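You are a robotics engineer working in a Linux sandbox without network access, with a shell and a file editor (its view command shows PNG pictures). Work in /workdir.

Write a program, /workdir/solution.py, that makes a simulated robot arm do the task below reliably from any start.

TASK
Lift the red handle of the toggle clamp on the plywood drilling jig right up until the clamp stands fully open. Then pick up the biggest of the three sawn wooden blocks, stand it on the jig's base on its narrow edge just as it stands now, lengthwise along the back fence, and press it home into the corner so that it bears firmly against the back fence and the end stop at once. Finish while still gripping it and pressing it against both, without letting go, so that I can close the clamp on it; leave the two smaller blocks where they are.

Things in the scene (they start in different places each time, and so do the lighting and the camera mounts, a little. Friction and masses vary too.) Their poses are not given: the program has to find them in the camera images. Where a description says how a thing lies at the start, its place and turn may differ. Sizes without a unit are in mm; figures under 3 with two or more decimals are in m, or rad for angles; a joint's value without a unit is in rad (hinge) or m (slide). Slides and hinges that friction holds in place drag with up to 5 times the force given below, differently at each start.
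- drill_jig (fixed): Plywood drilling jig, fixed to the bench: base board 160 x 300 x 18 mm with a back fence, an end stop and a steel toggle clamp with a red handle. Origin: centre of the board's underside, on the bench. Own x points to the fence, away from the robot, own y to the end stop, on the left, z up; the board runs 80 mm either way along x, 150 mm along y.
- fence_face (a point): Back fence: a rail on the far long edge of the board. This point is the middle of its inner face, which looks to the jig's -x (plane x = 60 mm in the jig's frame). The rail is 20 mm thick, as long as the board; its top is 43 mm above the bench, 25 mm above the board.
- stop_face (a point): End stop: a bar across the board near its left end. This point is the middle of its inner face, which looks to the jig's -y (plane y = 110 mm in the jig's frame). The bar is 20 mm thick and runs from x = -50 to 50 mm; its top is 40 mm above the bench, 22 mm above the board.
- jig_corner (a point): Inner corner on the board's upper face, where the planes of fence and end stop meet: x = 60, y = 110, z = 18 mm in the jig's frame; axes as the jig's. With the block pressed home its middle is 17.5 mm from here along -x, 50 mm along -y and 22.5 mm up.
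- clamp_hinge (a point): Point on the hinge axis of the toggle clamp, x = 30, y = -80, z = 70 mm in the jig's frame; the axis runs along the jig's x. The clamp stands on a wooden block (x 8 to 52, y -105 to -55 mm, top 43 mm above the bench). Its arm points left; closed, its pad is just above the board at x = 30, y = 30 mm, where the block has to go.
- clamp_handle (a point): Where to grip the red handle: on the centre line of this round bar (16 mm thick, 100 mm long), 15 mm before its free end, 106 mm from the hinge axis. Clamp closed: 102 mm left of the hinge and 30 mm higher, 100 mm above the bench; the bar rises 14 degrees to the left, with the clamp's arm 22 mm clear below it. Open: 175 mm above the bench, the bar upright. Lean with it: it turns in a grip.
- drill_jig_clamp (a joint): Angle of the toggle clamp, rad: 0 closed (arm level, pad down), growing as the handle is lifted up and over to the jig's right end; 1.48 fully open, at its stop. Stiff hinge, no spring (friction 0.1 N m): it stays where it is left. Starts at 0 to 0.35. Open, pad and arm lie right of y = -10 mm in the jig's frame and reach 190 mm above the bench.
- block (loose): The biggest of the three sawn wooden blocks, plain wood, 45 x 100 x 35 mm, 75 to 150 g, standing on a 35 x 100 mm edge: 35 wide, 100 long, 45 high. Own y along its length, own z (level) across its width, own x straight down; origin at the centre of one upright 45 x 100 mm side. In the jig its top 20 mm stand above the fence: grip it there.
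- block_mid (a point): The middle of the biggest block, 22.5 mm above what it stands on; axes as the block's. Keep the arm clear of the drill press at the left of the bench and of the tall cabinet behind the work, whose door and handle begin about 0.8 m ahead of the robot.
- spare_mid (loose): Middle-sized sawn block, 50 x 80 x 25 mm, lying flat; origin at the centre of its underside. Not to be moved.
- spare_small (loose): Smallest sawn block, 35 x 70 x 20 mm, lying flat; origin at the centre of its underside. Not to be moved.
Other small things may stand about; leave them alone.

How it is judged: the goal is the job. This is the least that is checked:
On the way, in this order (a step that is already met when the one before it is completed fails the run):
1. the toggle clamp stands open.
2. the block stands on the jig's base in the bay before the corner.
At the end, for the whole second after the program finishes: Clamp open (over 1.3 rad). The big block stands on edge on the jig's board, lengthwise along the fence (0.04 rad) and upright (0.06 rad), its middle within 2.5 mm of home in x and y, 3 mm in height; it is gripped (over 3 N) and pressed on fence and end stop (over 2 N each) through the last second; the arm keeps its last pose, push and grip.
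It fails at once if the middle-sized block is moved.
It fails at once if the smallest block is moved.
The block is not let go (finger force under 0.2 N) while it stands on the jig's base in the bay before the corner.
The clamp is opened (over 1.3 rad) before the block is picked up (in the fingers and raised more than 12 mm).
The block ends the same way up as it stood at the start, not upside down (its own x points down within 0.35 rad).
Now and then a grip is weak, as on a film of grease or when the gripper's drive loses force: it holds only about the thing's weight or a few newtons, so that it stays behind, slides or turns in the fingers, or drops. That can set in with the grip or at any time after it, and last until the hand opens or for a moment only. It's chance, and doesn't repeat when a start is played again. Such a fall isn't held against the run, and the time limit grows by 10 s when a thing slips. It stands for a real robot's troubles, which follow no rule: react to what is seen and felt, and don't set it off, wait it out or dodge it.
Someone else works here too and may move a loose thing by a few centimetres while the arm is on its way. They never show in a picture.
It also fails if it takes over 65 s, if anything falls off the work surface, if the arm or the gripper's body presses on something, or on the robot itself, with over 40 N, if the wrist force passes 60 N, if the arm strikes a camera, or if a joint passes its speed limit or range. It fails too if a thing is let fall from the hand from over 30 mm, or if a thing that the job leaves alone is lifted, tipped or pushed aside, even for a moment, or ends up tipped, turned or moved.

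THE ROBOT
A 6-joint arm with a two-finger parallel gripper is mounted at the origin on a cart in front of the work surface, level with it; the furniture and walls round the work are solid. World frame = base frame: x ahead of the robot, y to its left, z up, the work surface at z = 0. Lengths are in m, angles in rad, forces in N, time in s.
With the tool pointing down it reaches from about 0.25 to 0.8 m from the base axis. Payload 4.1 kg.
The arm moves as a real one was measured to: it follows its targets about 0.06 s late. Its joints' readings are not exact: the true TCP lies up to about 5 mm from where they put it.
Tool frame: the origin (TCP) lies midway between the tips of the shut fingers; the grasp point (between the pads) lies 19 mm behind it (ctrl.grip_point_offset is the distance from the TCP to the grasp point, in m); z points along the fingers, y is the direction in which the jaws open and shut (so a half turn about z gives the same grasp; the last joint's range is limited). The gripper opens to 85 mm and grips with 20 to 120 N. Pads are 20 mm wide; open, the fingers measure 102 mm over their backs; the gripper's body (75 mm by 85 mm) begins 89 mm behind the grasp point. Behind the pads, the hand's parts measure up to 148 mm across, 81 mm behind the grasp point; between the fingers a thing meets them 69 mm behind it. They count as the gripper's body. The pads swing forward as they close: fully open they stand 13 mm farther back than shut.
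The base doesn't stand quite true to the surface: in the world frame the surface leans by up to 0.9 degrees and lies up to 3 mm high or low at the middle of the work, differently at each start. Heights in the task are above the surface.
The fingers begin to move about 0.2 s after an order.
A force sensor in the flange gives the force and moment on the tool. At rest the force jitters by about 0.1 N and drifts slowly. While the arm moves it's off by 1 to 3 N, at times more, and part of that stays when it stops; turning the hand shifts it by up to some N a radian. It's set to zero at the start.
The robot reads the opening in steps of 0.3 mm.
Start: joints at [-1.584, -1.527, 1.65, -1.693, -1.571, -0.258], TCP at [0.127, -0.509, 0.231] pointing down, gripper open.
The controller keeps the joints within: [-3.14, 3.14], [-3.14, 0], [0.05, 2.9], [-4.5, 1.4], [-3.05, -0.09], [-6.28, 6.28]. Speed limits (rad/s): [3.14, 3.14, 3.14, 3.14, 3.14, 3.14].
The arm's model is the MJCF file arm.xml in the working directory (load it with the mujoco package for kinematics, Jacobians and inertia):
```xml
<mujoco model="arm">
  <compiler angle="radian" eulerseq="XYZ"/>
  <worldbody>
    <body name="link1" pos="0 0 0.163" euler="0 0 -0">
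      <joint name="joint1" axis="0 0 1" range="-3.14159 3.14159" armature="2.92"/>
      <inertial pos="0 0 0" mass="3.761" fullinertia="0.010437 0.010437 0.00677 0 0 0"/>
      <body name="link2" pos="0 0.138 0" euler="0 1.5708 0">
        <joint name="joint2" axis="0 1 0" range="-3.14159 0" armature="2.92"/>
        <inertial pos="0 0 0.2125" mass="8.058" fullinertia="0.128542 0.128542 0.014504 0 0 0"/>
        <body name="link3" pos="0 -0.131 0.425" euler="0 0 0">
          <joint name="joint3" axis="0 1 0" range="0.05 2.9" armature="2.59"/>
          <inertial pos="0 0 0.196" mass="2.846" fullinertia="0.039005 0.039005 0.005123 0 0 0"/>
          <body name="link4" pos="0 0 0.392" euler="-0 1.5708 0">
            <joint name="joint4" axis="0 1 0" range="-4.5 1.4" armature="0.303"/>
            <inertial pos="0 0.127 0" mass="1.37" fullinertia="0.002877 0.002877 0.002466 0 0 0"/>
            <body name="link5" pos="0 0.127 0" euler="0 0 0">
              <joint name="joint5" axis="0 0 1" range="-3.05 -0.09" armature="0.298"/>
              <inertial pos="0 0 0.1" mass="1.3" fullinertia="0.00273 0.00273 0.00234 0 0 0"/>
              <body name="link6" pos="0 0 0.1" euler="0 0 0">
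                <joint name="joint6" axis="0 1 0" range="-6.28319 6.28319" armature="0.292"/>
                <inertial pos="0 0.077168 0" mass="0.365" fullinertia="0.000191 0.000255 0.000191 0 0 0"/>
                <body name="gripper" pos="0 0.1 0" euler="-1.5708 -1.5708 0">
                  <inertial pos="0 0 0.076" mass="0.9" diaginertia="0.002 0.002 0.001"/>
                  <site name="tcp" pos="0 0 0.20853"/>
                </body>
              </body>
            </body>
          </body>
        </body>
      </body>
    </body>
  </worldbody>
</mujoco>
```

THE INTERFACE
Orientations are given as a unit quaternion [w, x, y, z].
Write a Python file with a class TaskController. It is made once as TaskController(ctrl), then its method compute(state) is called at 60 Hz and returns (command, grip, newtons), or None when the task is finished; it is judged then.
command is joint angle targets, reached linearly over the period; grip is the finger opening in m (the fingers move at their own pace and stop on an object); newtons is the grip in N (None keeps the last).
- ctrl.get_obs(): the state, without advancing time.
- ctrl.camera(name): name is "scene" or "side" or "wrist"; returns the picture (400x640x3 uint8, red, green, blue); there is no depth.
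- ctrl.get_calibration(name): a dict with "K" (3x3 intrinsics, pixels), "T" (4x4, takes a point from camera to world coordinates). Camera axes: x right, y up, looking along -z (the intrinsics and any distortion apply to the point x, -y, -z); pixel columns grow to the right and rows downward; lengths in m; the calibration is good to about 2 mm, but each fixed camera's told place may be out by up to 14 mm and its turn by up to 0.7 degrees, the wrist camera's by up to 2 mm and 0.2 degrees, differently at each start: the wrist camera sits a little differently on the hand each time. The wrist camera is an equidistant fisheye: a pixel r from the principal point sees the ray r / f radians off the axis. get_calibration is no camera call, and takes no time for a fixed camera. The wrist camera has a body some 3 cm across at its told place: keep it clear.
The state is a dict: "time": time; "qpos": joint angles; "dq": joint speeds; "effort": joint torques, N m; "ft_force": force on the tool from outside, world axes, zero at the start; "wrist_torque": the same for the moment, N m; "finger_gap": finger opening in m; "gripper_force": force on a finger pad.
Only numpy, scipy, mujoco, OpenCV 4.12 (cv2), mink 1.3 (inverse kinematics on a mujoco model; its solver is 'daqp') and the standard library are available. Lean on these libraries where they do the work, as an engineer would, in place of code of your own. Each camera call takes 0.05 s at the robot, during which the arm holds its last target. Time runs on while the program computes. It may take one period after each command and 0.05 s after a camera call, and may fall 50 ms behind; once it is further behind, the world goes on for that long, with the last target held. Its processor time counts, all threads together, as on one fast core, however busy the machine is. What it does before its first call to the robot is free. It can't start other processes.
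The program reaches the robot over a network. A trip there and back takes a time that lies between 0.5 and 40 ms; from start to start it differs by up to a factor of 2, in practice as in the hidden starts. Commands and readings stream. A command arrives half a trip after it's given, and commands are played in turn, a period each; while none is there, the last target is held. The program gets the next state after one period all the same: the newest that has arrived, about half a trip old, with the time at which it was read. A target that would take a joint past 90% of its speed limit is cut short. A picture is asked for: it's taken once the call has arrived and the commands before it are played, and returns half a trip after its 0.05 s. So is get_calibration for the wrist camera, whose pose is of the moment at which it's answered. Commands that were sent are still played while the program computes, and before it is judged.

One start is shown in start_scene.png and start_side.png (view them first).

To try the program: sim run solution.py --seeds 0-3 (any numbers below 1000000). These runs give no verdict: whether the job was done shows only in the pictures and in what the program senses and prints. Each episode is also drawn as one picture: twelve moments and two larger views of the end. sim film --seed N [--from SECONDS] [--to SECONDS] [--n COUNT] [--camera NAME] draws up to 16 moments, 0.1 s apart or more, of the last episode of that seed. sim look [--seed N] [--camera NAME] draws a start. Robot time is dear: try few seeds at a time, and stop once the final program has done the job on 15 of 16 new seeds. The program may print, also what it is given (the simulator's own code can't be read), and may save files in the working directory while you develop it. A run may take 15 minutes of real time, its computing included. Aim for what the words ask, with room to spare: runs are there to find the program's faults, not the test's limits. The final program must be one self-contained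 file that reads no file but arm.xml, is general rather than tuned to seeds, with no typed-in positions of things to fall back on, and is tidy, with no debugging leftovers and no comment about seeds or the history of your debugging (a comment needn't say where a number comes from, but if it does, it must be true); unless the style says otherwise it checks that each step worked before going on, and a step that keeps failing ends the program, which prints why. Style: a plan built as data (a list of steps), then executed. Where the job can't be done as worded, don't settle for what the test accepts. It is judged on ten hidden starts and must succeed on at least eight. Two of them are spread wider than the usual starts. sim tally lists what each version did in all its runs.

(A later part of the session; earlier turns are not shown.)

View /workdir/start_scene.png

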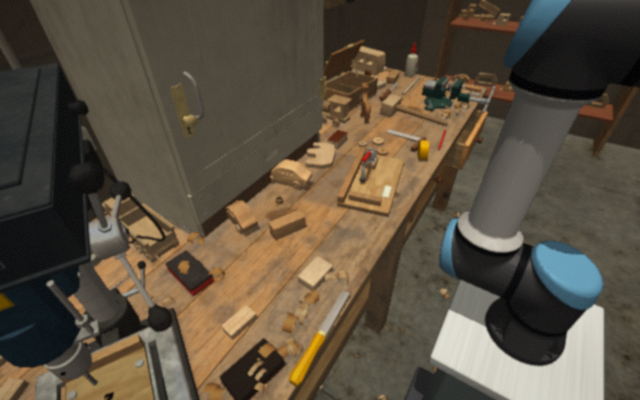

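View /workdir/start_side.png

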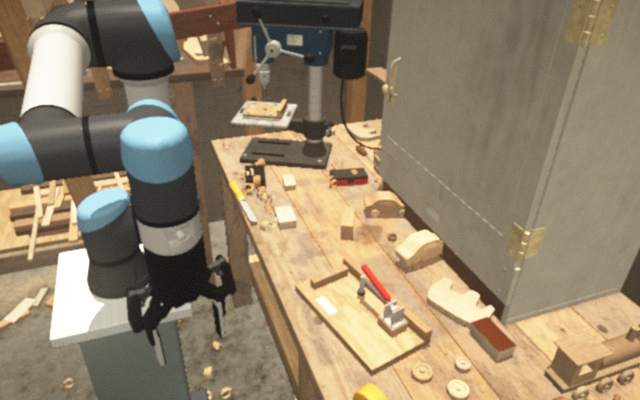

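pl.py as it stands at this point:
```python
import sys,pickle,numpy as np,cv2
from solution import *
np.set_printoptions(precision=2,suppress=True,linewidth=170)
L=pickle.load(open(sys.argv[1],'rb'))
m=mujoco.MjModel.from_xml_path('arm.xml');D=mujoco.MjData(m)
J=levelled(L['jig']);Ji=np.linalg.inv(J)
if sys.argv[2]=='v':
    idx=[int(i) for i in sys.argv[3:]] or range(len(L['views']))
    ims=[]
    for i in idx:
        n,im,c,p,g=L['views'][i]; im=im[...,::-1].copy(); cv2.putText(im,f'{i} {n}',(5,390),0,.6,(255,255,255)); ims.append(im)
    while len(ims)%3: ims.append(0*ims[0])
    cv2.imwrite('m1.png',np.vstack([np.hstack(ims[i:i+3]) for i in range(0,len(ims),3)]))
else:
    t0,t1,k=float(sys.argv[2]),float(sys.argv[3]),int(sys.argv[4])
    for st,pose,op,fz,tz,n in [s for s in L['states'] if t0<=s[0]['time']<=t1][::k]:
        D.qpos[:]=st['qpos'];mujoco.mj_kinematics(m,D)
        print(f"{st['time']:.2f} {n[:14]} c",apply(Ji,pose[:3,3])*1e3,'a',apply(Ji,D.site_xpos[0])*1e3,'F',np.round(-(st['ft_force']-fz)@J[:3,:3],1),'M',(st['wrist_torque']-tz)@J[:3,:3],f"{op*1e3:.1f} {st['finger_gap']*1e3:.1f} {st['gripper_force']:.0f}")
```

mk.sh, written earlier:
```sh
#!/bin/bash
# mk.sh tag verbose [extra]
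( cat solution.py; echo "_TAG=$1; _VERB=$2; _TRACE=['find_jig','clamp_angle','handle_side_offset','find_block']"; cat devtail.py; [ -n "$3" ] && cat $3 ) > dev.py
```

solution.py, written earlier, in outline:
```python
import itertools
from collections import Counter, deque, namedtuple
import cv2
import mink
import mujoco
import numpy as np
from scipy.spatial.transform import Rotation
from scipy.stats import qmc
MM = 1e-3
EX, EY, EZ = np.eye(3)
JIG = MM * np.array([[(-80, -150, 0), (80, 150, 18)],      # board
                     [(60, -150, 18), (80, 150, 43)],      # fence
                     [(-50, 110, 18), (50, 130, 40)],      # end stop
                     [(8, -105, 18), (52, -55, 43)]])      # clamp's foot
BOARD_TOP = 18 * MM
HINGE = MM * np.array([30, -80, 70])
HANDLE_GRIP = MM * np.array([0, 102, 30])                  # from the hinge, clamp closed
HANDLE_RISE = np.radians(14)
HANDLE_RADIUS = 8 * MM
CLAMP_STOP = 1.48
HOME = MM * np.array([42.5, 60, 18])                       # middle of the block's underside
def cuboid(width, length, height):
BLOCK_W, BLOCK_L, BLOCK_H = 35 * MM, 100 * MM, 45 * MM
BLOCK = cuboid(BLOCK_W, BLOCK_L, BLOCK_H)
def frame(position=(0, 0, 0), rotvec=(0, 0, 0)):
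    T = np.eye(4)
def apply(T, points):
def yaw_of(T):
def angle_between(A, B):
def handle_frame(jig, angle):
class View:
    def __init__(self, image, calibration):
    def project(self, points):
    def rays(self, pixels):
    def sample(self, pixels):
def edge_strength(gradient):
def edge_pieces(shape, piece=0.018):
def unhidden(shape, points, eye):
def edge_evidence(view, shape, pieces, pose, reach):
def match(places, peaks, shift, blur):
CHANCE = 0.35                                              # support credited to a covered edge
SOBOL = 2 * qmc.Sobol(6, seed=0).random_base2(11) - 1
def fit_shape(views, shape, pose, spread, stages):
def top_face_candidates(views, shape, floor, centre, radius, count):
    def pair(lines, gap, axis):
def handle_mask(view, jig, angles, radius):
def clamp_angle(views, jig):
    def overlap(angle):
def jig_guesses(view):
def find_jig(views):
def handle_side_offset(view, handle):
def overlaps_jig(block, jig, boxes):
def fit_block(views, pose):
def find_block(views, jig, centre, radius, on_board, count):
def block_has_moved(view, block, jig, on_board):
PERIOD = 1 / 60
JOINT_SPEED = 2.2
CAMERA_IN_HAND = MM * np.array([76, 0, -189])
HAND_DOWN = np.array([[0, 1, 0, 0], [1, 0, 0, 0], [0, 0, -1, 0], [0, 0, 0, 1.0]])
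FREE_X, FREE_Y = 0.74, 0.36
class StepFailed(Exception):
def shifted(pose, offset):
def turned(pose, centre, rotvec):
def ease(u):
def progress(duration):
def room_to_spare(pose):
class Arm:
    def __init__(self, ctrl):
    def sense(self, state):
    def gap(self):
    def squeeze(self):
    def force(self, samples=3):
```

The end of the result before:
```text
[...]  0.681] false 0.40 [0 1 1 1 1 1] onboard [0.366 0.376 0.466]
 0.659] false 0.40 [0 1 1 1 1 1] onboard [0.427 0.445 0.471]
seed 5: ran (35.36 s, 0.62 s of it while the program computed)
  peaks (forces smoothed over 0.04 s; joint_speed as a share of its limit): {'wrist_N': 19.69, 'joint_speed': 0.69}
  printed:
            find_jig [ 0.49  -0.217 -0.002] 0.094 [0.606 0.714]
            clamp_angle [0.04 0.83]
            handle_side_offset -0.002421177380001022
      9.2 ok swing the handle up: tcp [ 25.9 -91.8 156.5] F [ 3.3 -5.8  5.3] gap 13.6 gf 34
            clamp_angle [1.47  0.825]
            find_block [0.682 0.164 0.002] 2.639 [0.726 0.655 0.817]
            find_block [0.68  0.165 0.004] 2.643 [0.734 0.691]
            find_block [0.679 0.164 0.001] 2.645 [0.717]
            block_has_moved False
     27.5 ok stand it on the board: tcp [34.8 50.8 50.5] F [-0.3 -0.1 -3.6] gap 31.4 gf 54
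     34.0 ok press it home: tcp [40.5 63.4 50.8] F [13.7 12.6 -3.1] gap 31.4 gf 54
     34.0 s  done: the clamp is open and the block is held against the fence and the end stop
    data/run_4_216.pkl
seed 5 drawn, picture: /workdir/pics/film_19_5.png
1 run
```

```bash
cd /workdir; cat > t8.py <<'E'
from solution import *
import pickle
np.set_printoptions(precision=4,suppress=True,linewidth=170)
L=pickle.load(open('data/run_2_252.pkl','rb')); jig=L['jig']
G=lambda k:[View(im,c) for n,im,c,p,g in L['views'] if n.startswith(k)]
M,H=G('measure')[:2],G('grip the block')[0]
bb,s=find_block(M,jig,(.56,.02,0),.07,False,8); p=bb@frame((0,.012,0))
for b,s in (fit_block([H],bb),fit_block([H],p),find_block([H],jig,p[:3,3],.06,False,6)): print(apply(np.linalg.inv(bb),b[:3,3]),s)
E
python t8.py
cat > inj.py <<'E'
# dev-only fault injection, chosen by the jig's place
_TC2=TaskController
class TaskController(_TC2):
    def compute(s,st):
        r=super().compute(st)
        if r is None or s.job.jig is None: return r
        if not hasattr(s,'mode'): s.mode=_MODES[int(abs(s.job.jig[1,3])*1e3+.5)]; s.t0=None; s.done=False; print('MODE',s.mode)
        step,delay,dur,op=s.mode
        if s.t0 is None and _cur[0]==step: s.t0=st['time']
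        if s.t0 is not None and not s.done and st['time']>s.t0+delay:
            if st['time']>s.t0+delay+dur or r[1]>0.04: s.done=True; print(round(st['time'],1),'injection over, gf',st['gripper_force'],st['finger_gap'])
            else: return r[0],op,r[2]
        return r
class _D(dict):
    def __missing__(s,k): return s[min(s,key=lambda j:abs(j-k))]
_MODES=_D({243:('swing the handle up',.6,.4,.03),206:('slide it to the end stop',0.2,30,.0345),274:('carry it to the bay',1.15,.25,.038),179:('carry it to the bay',0,.8,.04)})
E
./mk.sh 5 0 inj.py; sim run dev.py --seeds 3,4,7,8
```

```text
[ 0.0003  0.0009 -0.0032] [0.7617]
[ 0.0004  0.007  -0.0043] [0.6319]
[ 0.0003 -0.004  -0.0083] [0.6568]
seed 3: ran (43.33 s, 0.84 s of it while the program computed)
  peaks (forces smoothed over 0.04 s; joint_speed as a share of its limit): {'wrist_N': 18.16, 'joint_speed': 0.69}; upsets: ['block was moved 25 mm at 1.7 s']
  printed:
            find_jig [ 0.529 -0.243 -0.001] 0.186 [0.688 0.629]
            clamp_angle [0.05  0.829]
    MODE ('swing the handle up', 0.6, 0.4, 0.03)
            handle_side_offset -0.0024244817632860585
    7.3 injection over, gf 0.0 0.030115
      7.6 s  could not swing the handle up: the handle slipped out of the fingers
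            clamp_angle [0.47  0.823]
            handle_side_offset -0.003214329776928757
     16.9 ok swing the handle up: tcp [ 25.1 -84.9 158.9] F [ 6.  -8.2  5. ] gap 13.6 gf 35
            clamp_angle [1.49  0.774]
            find_block [ 0.563  0.106 -0.001] 0.488 [0.638 0.73  0.707]
            find_block [0.561 0.104 0.001] 0.495 [0.527 0.611]
            find_block [ 0.561  0.104 -0.002] 0.493 [0.66]
            block_has_moved False
     35.9 ok stand it on the board: tcp [34.7 50.8 49. ] F [-0.4  0.5 -3.6] gap 31.4 gf 52
     42.0 ok press it home: tcp [41.6 59.6 49.5] F [13.8 12.3 -3.5] gap 31.4 gf 52
     42.0 s  done: the clamp is open and the block is held against the fence and the end stop
    data/run_5_243.pkl
seed 4: stopped at 75.00 s: out of time (75.0 s, 2.56 s of it while the program computed)
  peaks (forces smoothed over 0.04 s; joint_speed as a share of its limit): {'wrist_N': 18.52, 'joint_speed': 0.69}
  printed:
            find_jig [ 0.567 -0.206  0.003] 0.037 [0.738 0.503]
            clamp_angle [0.3   0.756]
    MODE ('slide it to the end stop', 0.2, 30, 0.0345)
            handle_side_offset 0.0007782547042929104
      9.5 ok swing the handle up: tcp [ 29.3 -95.6 159.6] F [ 5.1 -4.2 -5. ] gap 13.0 gf 36
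            clamp_angle [1.47  0.749]
            find_block [0.621 0.197 0.004] 0.228 [0.613 0.723 0.679]
            find_block [0.62  0.197 0.003] 0.23 [0.694 0.702]
            find_block [0.62  0.197 0.002] 0.233 [0.701]
            block_has_moved False
     28.3 ok stand it on the board: tcp [34.8 50.9 50.2] F [-0.1 -0.  -3.6] gap 31.4 gf 54
     38.8 s  could not press it home: the push on the fence and the end stop does not hold
    40.8 injection over, gf 7.7522112429142 0.034553
            find_block [0.407 0.337 0.003] 2.927 [0.489 0.493 0.452]
            find_block [ 0.511 -0.173  0.02 ] 0.018 [0.661 0.735 0.661]
            find_block [ 0.507 -0.173  0.022] 0.039 [0.752 0.702]
            find_block [ 0.507 -0.173  0.021] 0.038 [0.758]
            block_has_moved False
     58.2 s  could not stand it on the board: the block slides in the fingers
    data/run_5_205.pkl
            find_block [0.412 0.34  0.004] 2.632 [0.523 0.469 0.405]
            find_block [ 0.511 -0.172  0.02 ] 0.019 [0.678 0.737 0.634]
            find_block [ 0.507 -0.173  0.022] 0.038 [0.759 0.703]
            find_block [ 0.507 -0.172  0.022] 0.046 [0.756]
            block_has_moved False
seed 7: ran (48.56 s, 1.46 s of it while the program computed)
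  peaks (forces smoothed over 0.04 s; joint_speed as a share of its limit): {'wrist_N': 19.13, 'joint_speed': 0.69}
  printed:
            find_jig [ 0.485 -0.274  0.001] 0.081 [0.684 0.775]
            clamp_angle [0.14  0.815]
    MODE ('carry it to the bay', 1.15, 0.25, 0.038)
            handle_side_offset -0.0024206953219756662
      9.6 ok swing the handle up: tcp [ 25.1 -94.9 157.7] F [ 6.3 -5.1  4.9] gap 13.3 gf 34
            clamp_angle [1.49  0.792]
            find_block [0.525 0.014 0.001] 0.15 [0.402 0.738 0.739]
            find_block [0.522 0.013 0.003] 0.151 [0.64  0.656]
            find_block [0.523 0.013 0.003] 0.152 [0.743]
            block_has_moved False
    23.8 injection over, gf 2.3670849949121475 0.035187
     24.1 s  could not carry it to the bay: the block slipped out of the fingers
            find_block [ 0.541 -0.031  0.004] 0.12 [0.516 0.702 0.724]
            find_block [ 0.525 -0.248  0.017] -0.025 [0.432 0.438 0.465]
            find_block [ 0.537 -0.033  0.004] 0.125 [0.643 0.603]
            find_block [ 0.537 -0.034  0.002] 0.13 [0.667]
            block_has_moved False
     41.2 ok stand it on the board: tcp [34.7 50.8 50.3] F [-0.7  0.2 -3.7] gap 31.4 gf 53
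     47.2 ok press it home: tcp [41.1 58.9 50.6] F [13.8 12.5 -2.8] gap 31.4 gf 53
     47.2 s  done: the clamp is open and the block is held against the fence and the end stop
    data/run_5_274.pkl
seed 8: ran (45.62 s, 1.32 s of it while the program computed)
  peaks (forces smoothed over 0.04 s; joint_speed as a share of its limit): {'wrist_N': 20.63, 'joint_speed': 0.69}; upsets: ['block was moved 16 mm at 16.6 s']
  printed:
            find_jig [ 0.499 -0.179  0.001] 0.247 [0.745 0.699]
            clamp_angle [0.34  0.828]
    MODE ('carry it to the bay', 0, 0.8, 0.04)
            handle_side_offset -0.0016187432397338146
      9.4 ok swing the handle up: tcp [ 29.6 -91.5 159. ] F [ 6.  -8.9 -2.2] gap 13.6 gf 35
            clamp_angle [1.49  0.794]
            find_block [0.506 0.151 0.   ] 2.338 [0.684 0.765 0.738]
            find_block [0.514 0.165 0.002] 2.343 [0.734 0.719]
            find_block [0.513 0.164 0.   ] 2.335 [0.767]
            block_has_moved False
    21.8 injection over, gf 0.0 0.039942
     22.1 s  could not carry it to the bay: the block slipped out of the fingers
            find_block [0.515 0.161 0.   ] 2.351 [0.733 0.721 0.693]
            find_block [ 0.541 -0.154  0.021] 0.222 [0.458 0.495 0.505]
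            find_block [0.514 0.161 0.002] 2.351 [0.687 0.735]
            find_block [0.513 0.161 0.   ] 2.346 [0.771]
            block_has_moved False
     37.7 ok stand it on the board: tcp [34.7 50.8 50.2] F [-0.1  0.5 -3.1] gap 31.4 gf 53
     44.3 ok press it home: tcp [43.8 60.7 50.2] F [14.  12.6 -2.7] gap 31.4 gf 53
     44.3 s  done: the clamp is open and the block is held against the fence and the end stop
    data/run_5_179.pkl
seed 3 drawn, picture: /workdir/pics/film_23_3.png
seed 4 drawn, picture: /workdir/pics/film_23_4.png
seed 7 drawn, picture: /workdir/pics/film_23_7.png
seed 8 drawn, picture: /workdir/pics/film_23_8.png
4 run
```

```bash
cd /workdir; python pl.py data/run_5_205.pkl 52 59.5 8 | cut -c1-140; echo; python pl.py data/run_5_205.pkl 26 28.4 5 | cut -c1-140;echo; python pl.py data/run_5_205.pkl 30 41 20 | cut -c1-140
```

```text
52.01 grip the block c [-58.52  34.9   49.58] a [-58.54  34.93  49.53] F [ 0.1 -0.6 -1.2] M [ 0.07 -0.17  0.06] 45.0 59.9 0
52.14 grip the block c [-58.52  34.9   49.58] a [-58.53  34.88  49.58] F [ 0.1 -0.6 -1.1] M [ 0.06 -0.16  0.07] 45.0 56.4 0
52.27 grip the block c [-58.52  34.9   49.58] a [-58.52  34.91  49.57] F [-0.2  0.   0. ] M [ 0.07 -0.16  0.05] 42.0 45.0 0
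52.41 grip the block c [-58.52  34.9   49.58] a [-58.54  34.89  49.57] F [ 0.   0.  -0.2] M [ 0.07 -0.16  0.06] 38.0 45.0 0
52.54 grip the block c [-58.52  34.9   49.58] a [-58.52  34.91  49.58] F [0.1 0.  0.1] M [ 0.07 -0.16  0.05] 34.0 41.2 0
52.67 grip the block c [-58.52  34.9   49.58] a [-58.54  34.89  49.57] F [ 0.  -0.1 -0. ] M [ 0.06 -0.17  0.06] 30.0 37.1 0
52.81 grip the block c [-58.52  34.9   49.58] a [-58.38  34.83  49.79] F [-0.1  0.2 -2.7] M [ 0.08 -0.11  0.06] 26.0 33.6 20
52.94 grip the block c [-58.52  34.9   49.58] a [-58.38  34.81  49.8 ] F [ 0.3 -0.7 -3.4] M [ 0.18 -0.05  0.05] 0.0 33.6 20
53.08 grip the block c [-58.52  34.9   49.58] a [-58.39  34.82  49.75] F [-0.1 -0.1 -2.8] M [ 0.11 -0.15  0.05] 0.0 33.6 20
53.21 grip the block c [-58.52  34.9   49.58] a [-58.38  34.81  49.77] F [ 0.1 -0.1 -2.6] M [ 0.12 -0.15  0.05] 0.0 33.6 20
53.34 carry it to th c [-58.52  34.9   50.49] a [-58.38  34.82  49.77] F [-0.1 -0.2 -2.3] M [ 0.1  -0.16  0.05] 0.0 33.6 20
53.48 carry it to th c [-58.52  34.9   63.63] a [-58.83  35.09  53.12] F [-0.3 -0.3  1.8] M [ 0.07 -0.17  0.07] 0.0 33.6 20
53.61 carry it to th c [-58.52  34.9   80.98] a [-58.67  34.98  69.76] F [-1.2 -1.4  0.6] M [ 0.09 -0.15  0.06] 0.0 33.6 20
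53.74 carry it to th c [-58.52  34.9   85.  ] a [-58.28  34.74  83.77] F [ 0.4 -1.   1. ] M [ 0.09 -0.14  0.05] 0.0 33.6 20
53.88 carry it to th c [-58.52  34.9   85.  ] a [-58.51  34.88  85.09] F [ 0.4 -0.2  1.8] M [ 0.09 -0.14  0.05] 0.0 33.6 20
54.01 carry it to th c [-58.52  34.9   85.  ] a [-58.57  34.93  84.94] F [ 0.2 -0.2  1.8] M [ 0.07 -0.15  0.05] 0.0 33.6 20
54.14 carry it to th c [-53.53  35.76  85.  ] a [-58.31  34.98  84.94] F [ 1.   0.2 -0.1] M [ 0.06 -0.03  0.05] 0.0 33.6 20
54.27 carry it to th c [-26.28  40.48  85.  ] a [-46.72  36.93  85.02] F [ 1.2 -0.4 -0.2] M [0.03 0.13 0.05] 0.0 33.6 20
54.41 carry it to th c [11.   46.93 85.  ] a [-13.8   42.49  85.17] F [ 0.4  1.  -1.4] M [ 0.08 -0.12  0.06] 0.0 33.6 20
54.54 carry it to th c [32.5  50.65 85.  ] a [20.42 48.55 84.96] F [-1.1 -0.2 -0.2] M [ 0.11 -0.4   0.06] 0.0 33.6 20
54.67 stand it on th c [34.5  51.   84.72] a [34.08 51.06 84.77] F [-0.  -0.7 -1. ] M [ 0.12 -0.31  0.06] 0.0 33.6 20
54.81 stand it on th c [34.5  51.   77.07] a [34.64 51.03 83.18] F [ 0.1  0.5 -1.6] M [ 0.07 -0.15  0.06] 0.0 33.6 20
54.94 stand it on th c [34.5 51.  64.8] a [34.57 50.98 72.86] F [ 0.6  0.6 -1.4] M [ 0.05 -0.17  0.06] 0.0 33.6 20
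55.08 stand it on th c [34.5 51.  61. ] a [34.29 51.11 62.31] F [-0.7  0.1  0.3] M [ 0.07 -0.17  0.06] 0.0 33.6 20
55.21 stand it on th c [34.5 51.  61. ] a [34.37 51.05 60.76] F [-0.4 -0.4 -0.5] M [ 0.08 -0.16  0.06] 0.0 33.6 20
55.34 stand it on th c [34.5 51.  61. ] a [34.44 51.03 60.9 ] F [-0.1 -0.  -0.2] M [ 0.08 -0.16  0.05] 0.0 33.6 20
55.48 stand it on th c [34.5 51.  60.1] a [34.49 51.02 60.8 ] F [-0.2  0.1 -0.2] M [ 0.08 -0.17  0.07] 0.0 33.6 20
55.61 stand it on th c [34.5 51.  58.9] a [34.45 51.04 59.61] F [ 0.1 -0.1 -0.6] M [ 0.07 -0.16  0.06] 0.0 33.6 20
55.74 stand it on th c [34.5 51.  57.7] a [34.46 51.03 58.42] F [0.1 0.4 0. ] M [ 0.06 -0.16  0.06] 0.0 33.6 20
55.88 stand it on th c [34.5 51.  56.5] a [34.44 51.04 57.21] F [ 0.2  0.  -0.4] M [ 0.07 -0.15  0.06] 0.0 33.6 20
56.01 stand it on th c [34.5 51.  55.3] a [34.45 51.03 56.02] F [ 0.5  0.4 -0.1] M [ 0.06 -0.15  0.05] 0.0 33.6 20
56.14 stand it on th c [34.5 51.  54.1] a [34.44 51.04 54.8 ] F [-0.   0.4 -0.4] M [ 0.07 -0.17  0.07] 0.0 33.6 20
56.27 stand it on th c [34.5 51.  52.9] a [34.44 51.04 53.6 ] F [0.2 0.4 0.2] M [ 0.06 -0.17  0.05] 0.0 33.6 20
56.41 stand it on th c [34.5 51.  51.7] a [34.44 51.04 52.41] F [0.1 0.5 0.2] M [ 0.06 -0.16  0.05] 0.0 33.6 20
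56.54 stand it on th c [34.5 51.  50.5] a [34.46 51.04 51.22] F [ 0.3  0.9 -0. ] M [ 0.06 -0.17  0.06] 0.0 33.6 20
56.67 stand it on th c [34.5 51.  49.3] a [34.44 51.03 50.01] F [0.  0.9 0.4] M [ 0.05 -0.16  0.05] 0.0 33.6 20
56.81 stand it on th c [34.5 51.  48.1] a [34.52 50.97 48.97] F [ 0.7  0.8 -3.5] M [0.11 0.08 0.06] 0.0 33.6 20
56.94 stand it on th c [34.5 51.  46.9] a [34.56 50.93 47.89] F [ 0.9  0.7 -3.1] M [0.07 0.11 0.05] 0.0 33.6 21
57.08 stand it on th c [34.5 51.  45.7] a [34.55 50.92 46.69] F [ 1.1  0.4 -3.6] M [0.08 0.14 0.06] 0.0 33.6 21
57.21 stand it on th c [34.5  51.   45.67] a [34.56 50.91 45.53] F [ 1.3  0.6 -3.9] M [0.06 0.11 0.06] 0.0 33.6 22
57.34 stand it on th c [34.5  51.   45.67] a [34.48 51.01 45.62] F [ 0.1  0.5 -0.3] M [ 0.07 -0.15  0.05] 0.0 33.6 22
57.48 stand it on th c [34.5 51.  45.6] a [34.45 51.03 45.6 ] F [ 0.5  0.6 -0.5] M [ 0.08 -0.14  0.06] 0.0 33.6 22
57.61 stand it on th c [34.5  51.   45.08] a [34.47 51.01 45.39] F [ 0.7  0.2 -2.7] M [0.16 0.01 0.05] 0.0 33.9 20
57.74 stand it on th c [34.5  51.   44.56] a [34.56 50.94 45.08] F [ 0.8  0.3 -3.8] M [0.1  0.09 0.06] 0.0 33.9 20
57.88 stand it on th c [34.5  51.   44.04] a [34.55 50.93 44.55] F [ 0.8  0.5 -3.5] M [0.08 0.08 0.06] 0.0 33.9 20
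58.01 stand it on th c [34.5  51.   43.52] a [34.56 50.92 44.05] F [ 0.7  0.3 -3.8] M [0.07 0.09 0.06] 0.0 33.9 20
58.14 stand it on th c [34.5 51.  43. ] a [34.55 50.92 43.54] F [ 0.8  0.4 -3.7] M [0.07 0.1  0.06] 0.0 33.9 20
58.27 stand it on th c [34.52 50.97 43.58] a [34.53 50.93 43.21] F [ 0.4  0.9 -1.9] M [-0.04 -0.1   0.05] 0.0 33.9 20
58.41 stand it on th c [34.55 50.93 44.45] a [34.46 50.98 43.86] F [ 0.6  0.8 -0.1] M [ 0.06 -0.16  0.06] 0.0 33.9 20
58.54 stand it on th c [34.06 50.84 44.46] a [34.51 50.93 44.4 ] F [0.4 0.5 0. ] M [ 0.07 -0.17  0.05] 0.0 33.9 20
58.67 stand it on th c [29.38 50.04 44.46] a [32.96 50.72 44.31] F [-0.2  0.   0. ] M [ 0.09 -0.21  0.05] 0.0 33.9 20
58.81 stand it on th c [18.22 48.12 44.46] a [26.27 49.56 44.33] F [-0.3 -0.4 -0.9] M [ 0.09 -0.24  0.06] 0.0 33.9 20
58.94 stand it on th c [ 1.5  45.24 44.46] a [13.06 47.28 44.33] F [-0.1  0.5  0.3] M [ 0.07 -0.22  0.07] 0.0 33.9 20
59.08 stand it on th c [-17.82  41.92  44.46] a [-4.86 44.19 44.36] F [-0.2  0.7  0.8] M [ 0.07 -0.17  0.06] 0.0 33.9 20
59.21 stand it on th c [-35.93  38.8   44.46] a [-24.17  40.87  44.37] F [ 0.3 -0.6  1.6] M [ 0.1  -0.15  0.07] 0.0 33.9 20
59.34 stand it on th c [-49.42  36.48  44.46] a [-41.02  37.95  44.42] F [1.8 0.2 0.7] M [ 0.07 -0.1   0.05] 0.0 33.9 20
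59.48 stand it on th c [-56.46  35.27  44.46] a [-52.45  35.97  44.43] F [ 0.9  0.2 -0.3] M [ 0.06 -0.09  0.06] 0.0 33.9 20

26.00 stand it on th c [34.5  51.   58.15] a [34.45 51.05 58.87] F [ 0.5 -0.5 -0.6] M [ 0.09 -0.15  0.06] 0.0 31.4 53
26.08 stand it on th c [34.5 51.  57.4] a [34.44 51.03 58.11] F [-0.1 -0.5 -0.4] M [ 0.08 -0.16  0.06] 0.0 31.4 53
26.17 stand it on th c [34.5  51.   56.65] a [34.45 51.02 57.37] F [-0.4 -0.6 -0.3] M [ 0.08 -0.16  0.06] 0.0 31.4 53
26.25 stand it on th c [34.5 51.  55.9] a [34.45 51.05 56.61] F [-0.3 -0.5  0.2] M [ 0.08 -0.18  0.06] 0.0 31.4 53
26.33 stand it on th c [34.5  51.   55.15] a [34.44 51.04 55.86] F [ 0.6 -0.2  0.7] M [ 0.08 -0.15  0.06] 0.0 31.4 53
26.42 stand it on th c [34.5 51.  54.4] a [34.44 51.03 55.13] F [0.3 0.  0.3] M [ 0.07 -0.15  0.05] 0.0 31.4 53
26.50 stand it on th c [34.5  51.   53.65] a [34.44 51.02 54.36] F [ 0.8 -0.4  0.4] M [ 0.07 -0.14  0.05] 0.0 31.4 53
26.58 stand it on th c [34.5 51.  52.9] a [34.45 51.05 53.61] F [-0.  -0.2  0.2] M [ 0.07 -0.15  0.05] 0.0 31.4 53
26.67 stand it on th c [34.5  51.   52.15] a [34.45 51.04 52.86] F [ 0.4 -0.4  0.4] M [ 0.07 -0.15  0.05] 0.0 31.4 53
26.75 stand it on th c [34.5 51.  51.4] a [34.45 51.03 52.12] F [ 0.6 -0.3  0. ] M [ 0.08 -0.14  0.04] 0.0 31.4 53
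26.83 stand it on th c [34.5  51.   50.65] a [34.44 51.03 51.35] F [ 0.5 -0.6  0.2] M [ 0.08 -0.15  0.06] 0.0 31.4 53
26.92 stand it on th c [34.5 51.  49.9] a [34.44 51.02 50.61] F [ 0.6 -0.7  0. ] M [ 0.1  -0.15  0.06] 0.0 31.4 53
27.00 stand it on th c [34.5  51.   50.17] a [34.62 50.95 50.18] F [ 1.5 -1.7 -8.5] M [0.31 0.4  0.04] 0.0 31.4 54
27.08 stand it on th c [34.5  51.   50.17] a [34.62 50.91 50.31] F [ 0.2 -0.5 -1.4] M [-0.05 -0.17  0.07] 0.0 31.4 53
27.17 stand it on th c [34.5  51.   50.17] a [34.61 50.93 50.31] F [ 0.1 -0.6 -1.8] M [-0.02 -0.24  0.08] 0.0 31.4 53
27.25 stand it on th c [34.5  51.   50.17] a [34.6  50.94 50.3 ] F [-0.2 -0.7 -2.1] M [-0.01 -0.23  0.07] 0.0 31.4 53
27.33 stand it on th c [34.5 51.  49.9] a [34.6  50.92 50.3 ] F [ 0.  -0.7 -2.1] M [ 0.01 -0.2   0.06] 0.0 31.4 53
27.42 stand it on th c [34.5  51.   49.57] a [34.66 50.93 50.2 ] F [ 1.3 -1.3 -6.5] M [0.23 0.22 0.05] 0.0 31.4 54
27.50 stand it on th c [34.5  51.   49.24] a [34.77 50.88 50.14] F [  1.9  -1.7 -10.3] M [0.35 0.53 0.05] 0.0 31.4 54
27.58 stand it on th c [34.5  51.   49.65] a [34.84 50.83 50.17] F [ 1.3 -1.3 -8.4] M [0.2  0.31 0.05] 0.0 31.4 54
27.67 stand it on th c [34.5 51.  49.7] a [34.82 50.84 50.21] F [ 0.2 -1.  -6. ] M [ 0.06 -0.08  0.05] 0.0 31.4 54
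27.75 stand it on th c [34.5  51.   49.74] a [34.83 50.83 50.22] F [ 0.1 -0.8 -5.8] M [ 0.05 -0.15  0.05] 0.0 31.4 54
27.83 stand it on th c [34.5  51.   49.78] a [34.82 50.83 50.22] F [ 0.  -0.4 -5.5] M [-0.   -0.21  0.05] 0.0 31.4 54
27.92 stand it on th c [34.5  51.   49.81] a [34.82 50.83 50.25] F [-0.3 -0.6 -4.7] M [-0.02 -0.28  0.04] 0.0 31.4 54
28.00 stand it on th c [34.5  51.   49.84] a [34.8  50.83 50.23] F [-0.4 -0.6 -4.5] M [-0.04 -0.32  0.05] 0.0 31.4 54
28.08 stand it on th c [34.5  51.   49.86] a [34.8  50.84 50.24] F [-0.1 -0.1 -3.9] M [-0.06 -0.34  0.06] 0.0 31.4 54
28.17 stand it on th c [34.5  51.   49.88] a [34.78 50.85 50.25] F [-0.3 -0.3 -4. ] M [-0.06 -0.33  0.06] 0.0 31.4 54
28.25 stand it on th c [34.5 51.  49.9] a [34.78 50.83 50.25] F [-0.3 -0.1 -3.5] M [-0.08 -0.34  0.06] 0.0 31.4 54
28.33 slide it to th c [34.73 51.   49.91] a [34.76 50.84 50.26] F [-0.1 -0.1 -3.7] M [-0.06 -0.3   0.06] 0.0 31.4 54

30.00 slide it to th c [42.82 51.   50.03] a [42.75 50.79 50.22] F [ 2.9  0.7 -2.7] M [-0.23  0.62  0.11] 0.0 31.4 54
30.33 slide it to th c [42.82 52.63 50.04] a [42.77 51.73 50.24] F [ 2.2  0.5 -1.9] M [-0.34  0.46  0.11] 0.0 31.4 53
30.67 slide it to th c [42.82 54.96 50.04] a [42.73 54.37 49.93] F [ 0.5 -0.6  0.9] M [ 0.09 -0.08  0.07] 0.0 34.6 7
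31.00 slide it to th c [42.82 57.29 50.04] a [42.75 56.7  49.95] F [1.  0.1 1. ] M [ 0.07 -0.1   0.06] 0.0 34.6 7
31.33 slide it to th c [42.82 59.62 50.04] a [42.75 59.02 49.94] F [0.2 0.4 0.5] M [ 0.06 -0.14  0.05] 0.0 34.6 7
31.67 press it home c [43.22 60.41 50.  ] a [42.84 59.62 50.19] F [ 2.1  5.7 -0.9] M [-1.58  0.44  0.12] 0.0 34.6 7
32.00 press it home c [44.04 60.46 49.94] a [43.09 59.69 49.81] F [ 8.7  5.6 -2.8] M [-1.41  2.42  0.13] 0.0 34.6 8
32.33 press it home c [44.36 60.51 49.97] a [43.22 59.69 49.78] F [12.3  5.4 -4.3] M [-1.39  3.47  0.16] 0.0 34.6 8
32.67 press it home c [44.47 60.56 50.03] a [43.25 59.7  49.8 ] F [13.1  5.6 -4. ] M [-1.47  3.72  0.17] 0.0 34.6 8
33.00 press it home c [44.54 61.07 50.06] a [43.27 59.8  49.83] F [13.4  8.5 -3.3] M [-2.25  3.68  0.21] 0.0 34.6 8
33.33 press it home c [44.61 61.41 50.07] a [43.3  59.86 49.85] F [13.5 10.5 -3.1] M [-2.9   3.75  0.25] 0.0 34.6 8
33.67 press it home c [44.66 61.61 50.06] a [43.31 59.92 49.87] F [13.6 11.5 -3.1] M [-3.24  3.82  0.29] 0.0 34.6 8
34.00 press it home c [44.68 61.69 50.06] a [43.33 59.94 49.88] F [13.9 12.  -3.1] M [-3.41  3.88  0.31] 0.0 34.6 8
34.33 press it home c [44.68 61.69 50.06] a [43.35 59.92 49.9 ] F [13.9 12.3 -3. ] M [-3.41  3.88  0.3 ] 0.0 34.6 8
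34.67 press it home c [44.68 61.69 50.06] a [43.35 59.94 49.9 ] F [13.7 12.3 -3.2] M [-3.42  3.88  0.3 ] 0.0 34.6 8
35.00 press it home c [44.69 61.75 50.06] a [43.34 59.94 49.87] F [13.7 12.6 -2.8] M [-3.5   3.89  0.31] 0.0 34.6 8
35.33 press it home c [44.7  61.79 50.07] a [43.35 59.94 49.9 ] F [14. 13. -3.] M [-3.57  3.92  0.32] 0.0 34.6 8
35.67 press it home c [44.71 61.81 50.07] a [43.34 59.95 49.91] F [13.8 12.9 -2.5] M [-3.61  3.93  0.31] 0.0 34.6 8
36.00 press it home c [44.71 61.82 50.07] a [43.35 59.96 49.92] F [13.9 12.8 -3. ] M [-3.62  3.93  0.32] 0.0 34.6 8
36.33 press it home c [44.71 61.82 50.07] a [43.36 59.95 49.92] F [13.9 12.8 -3.1] M [-3.62  3.93  0.32] 0.0 34.6 8
36.67 press it home c [44.71 61.82 50.07] a [43.35 59.96 49.91] F [14.1 12.9 -3. ] M [-3.63  3.95  0.32] 0.0 34.6 8
37.00 press it home c [44.71 61.83 50.06] a [43.35 59.96 49.92] F [14.  13.2 -2.8] M [-3.64  3.95  0.32] 0.0 34.6 8
37.33 press it home c [44.71 61.84 50.06] a [43.34 59.95 49.92] F [13.9 12.9 -3.2] M [-3.66  3.95  0.32] 0.0 34.6 8
37.67 press it home c [44.71 61.84 50.06] a [43.36 59.95 49.91] F [14.  13.1 -2.7] M [-3.65  3.95  0.33] 0.0 34.6 8
38.00 press it home c [44.71 61.84 50.06] a [43.35 59.96 49.92] F [14.  13.1 -3. ] M [-3.67  3.97  0.32] 0.0 34.6 8
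38.33 press it home c [44.71 61.84 50.06] a [43.35 59.96 49.9 ] F [14.  13.1 -3. ] M [-3.66  3.96  0.32] 0.0 34.6 8
38.67 press it home c [44.71 61.84 50.06] a [43.35 59.97 49.92] F [14.  13.1 -3.2] M [-3.67  3.96  0.33] 0.0 34.6 8
39.00 press it home c [43.37 59.97 50.91] a [42.99 59.7  50.32] F [5.3 4.3 1.9] M [-1.11  1.23  0.21] 0.0 34.6 7
39.33 press it home c [35.09 57.91 50.92] a [39.99 59.15 50.81] F [-0.4  0.1  0.7] M [ 0.09 -0.22  0.04] 0.0 34.6 7
39.67 press it home c [-3.72 48.36 50.92] a [ 8.75 51.47 50.81] F [-0.6 -0.2  0.3] M [ 0.09 -0.19  0.06] 0.0 34.6 7
40.00 press it home c [-45.75  38.02  50.92] a [-36.7   40.28  50.86] F [ 0.1 -0.2  0.1] M [ 0.06 -0.11  0.06] 0.0 34.6 7
40.33 press it home c [-58.    35.    50.92] a [-57.51  35.11  50.92] F [-0.1  0.5  0. ] M [ 0.05 -0.13  0.06] 0.0 34.6 7
40.67 press it home c [-58.    35.    50.77] a [-58.05  35.03  50.84] F [-0.  -0.1 -0.2] M [ 0.06 -0.15  0.05] 0.0 34.6 7
41.00 press it home c [-58.    35.    50.29] a [-57.94  34.96  50.36] F [-0.1 -0.1 -1.2] M [ 0.03 -0.27  0.06] 60.0 34.6 7
```

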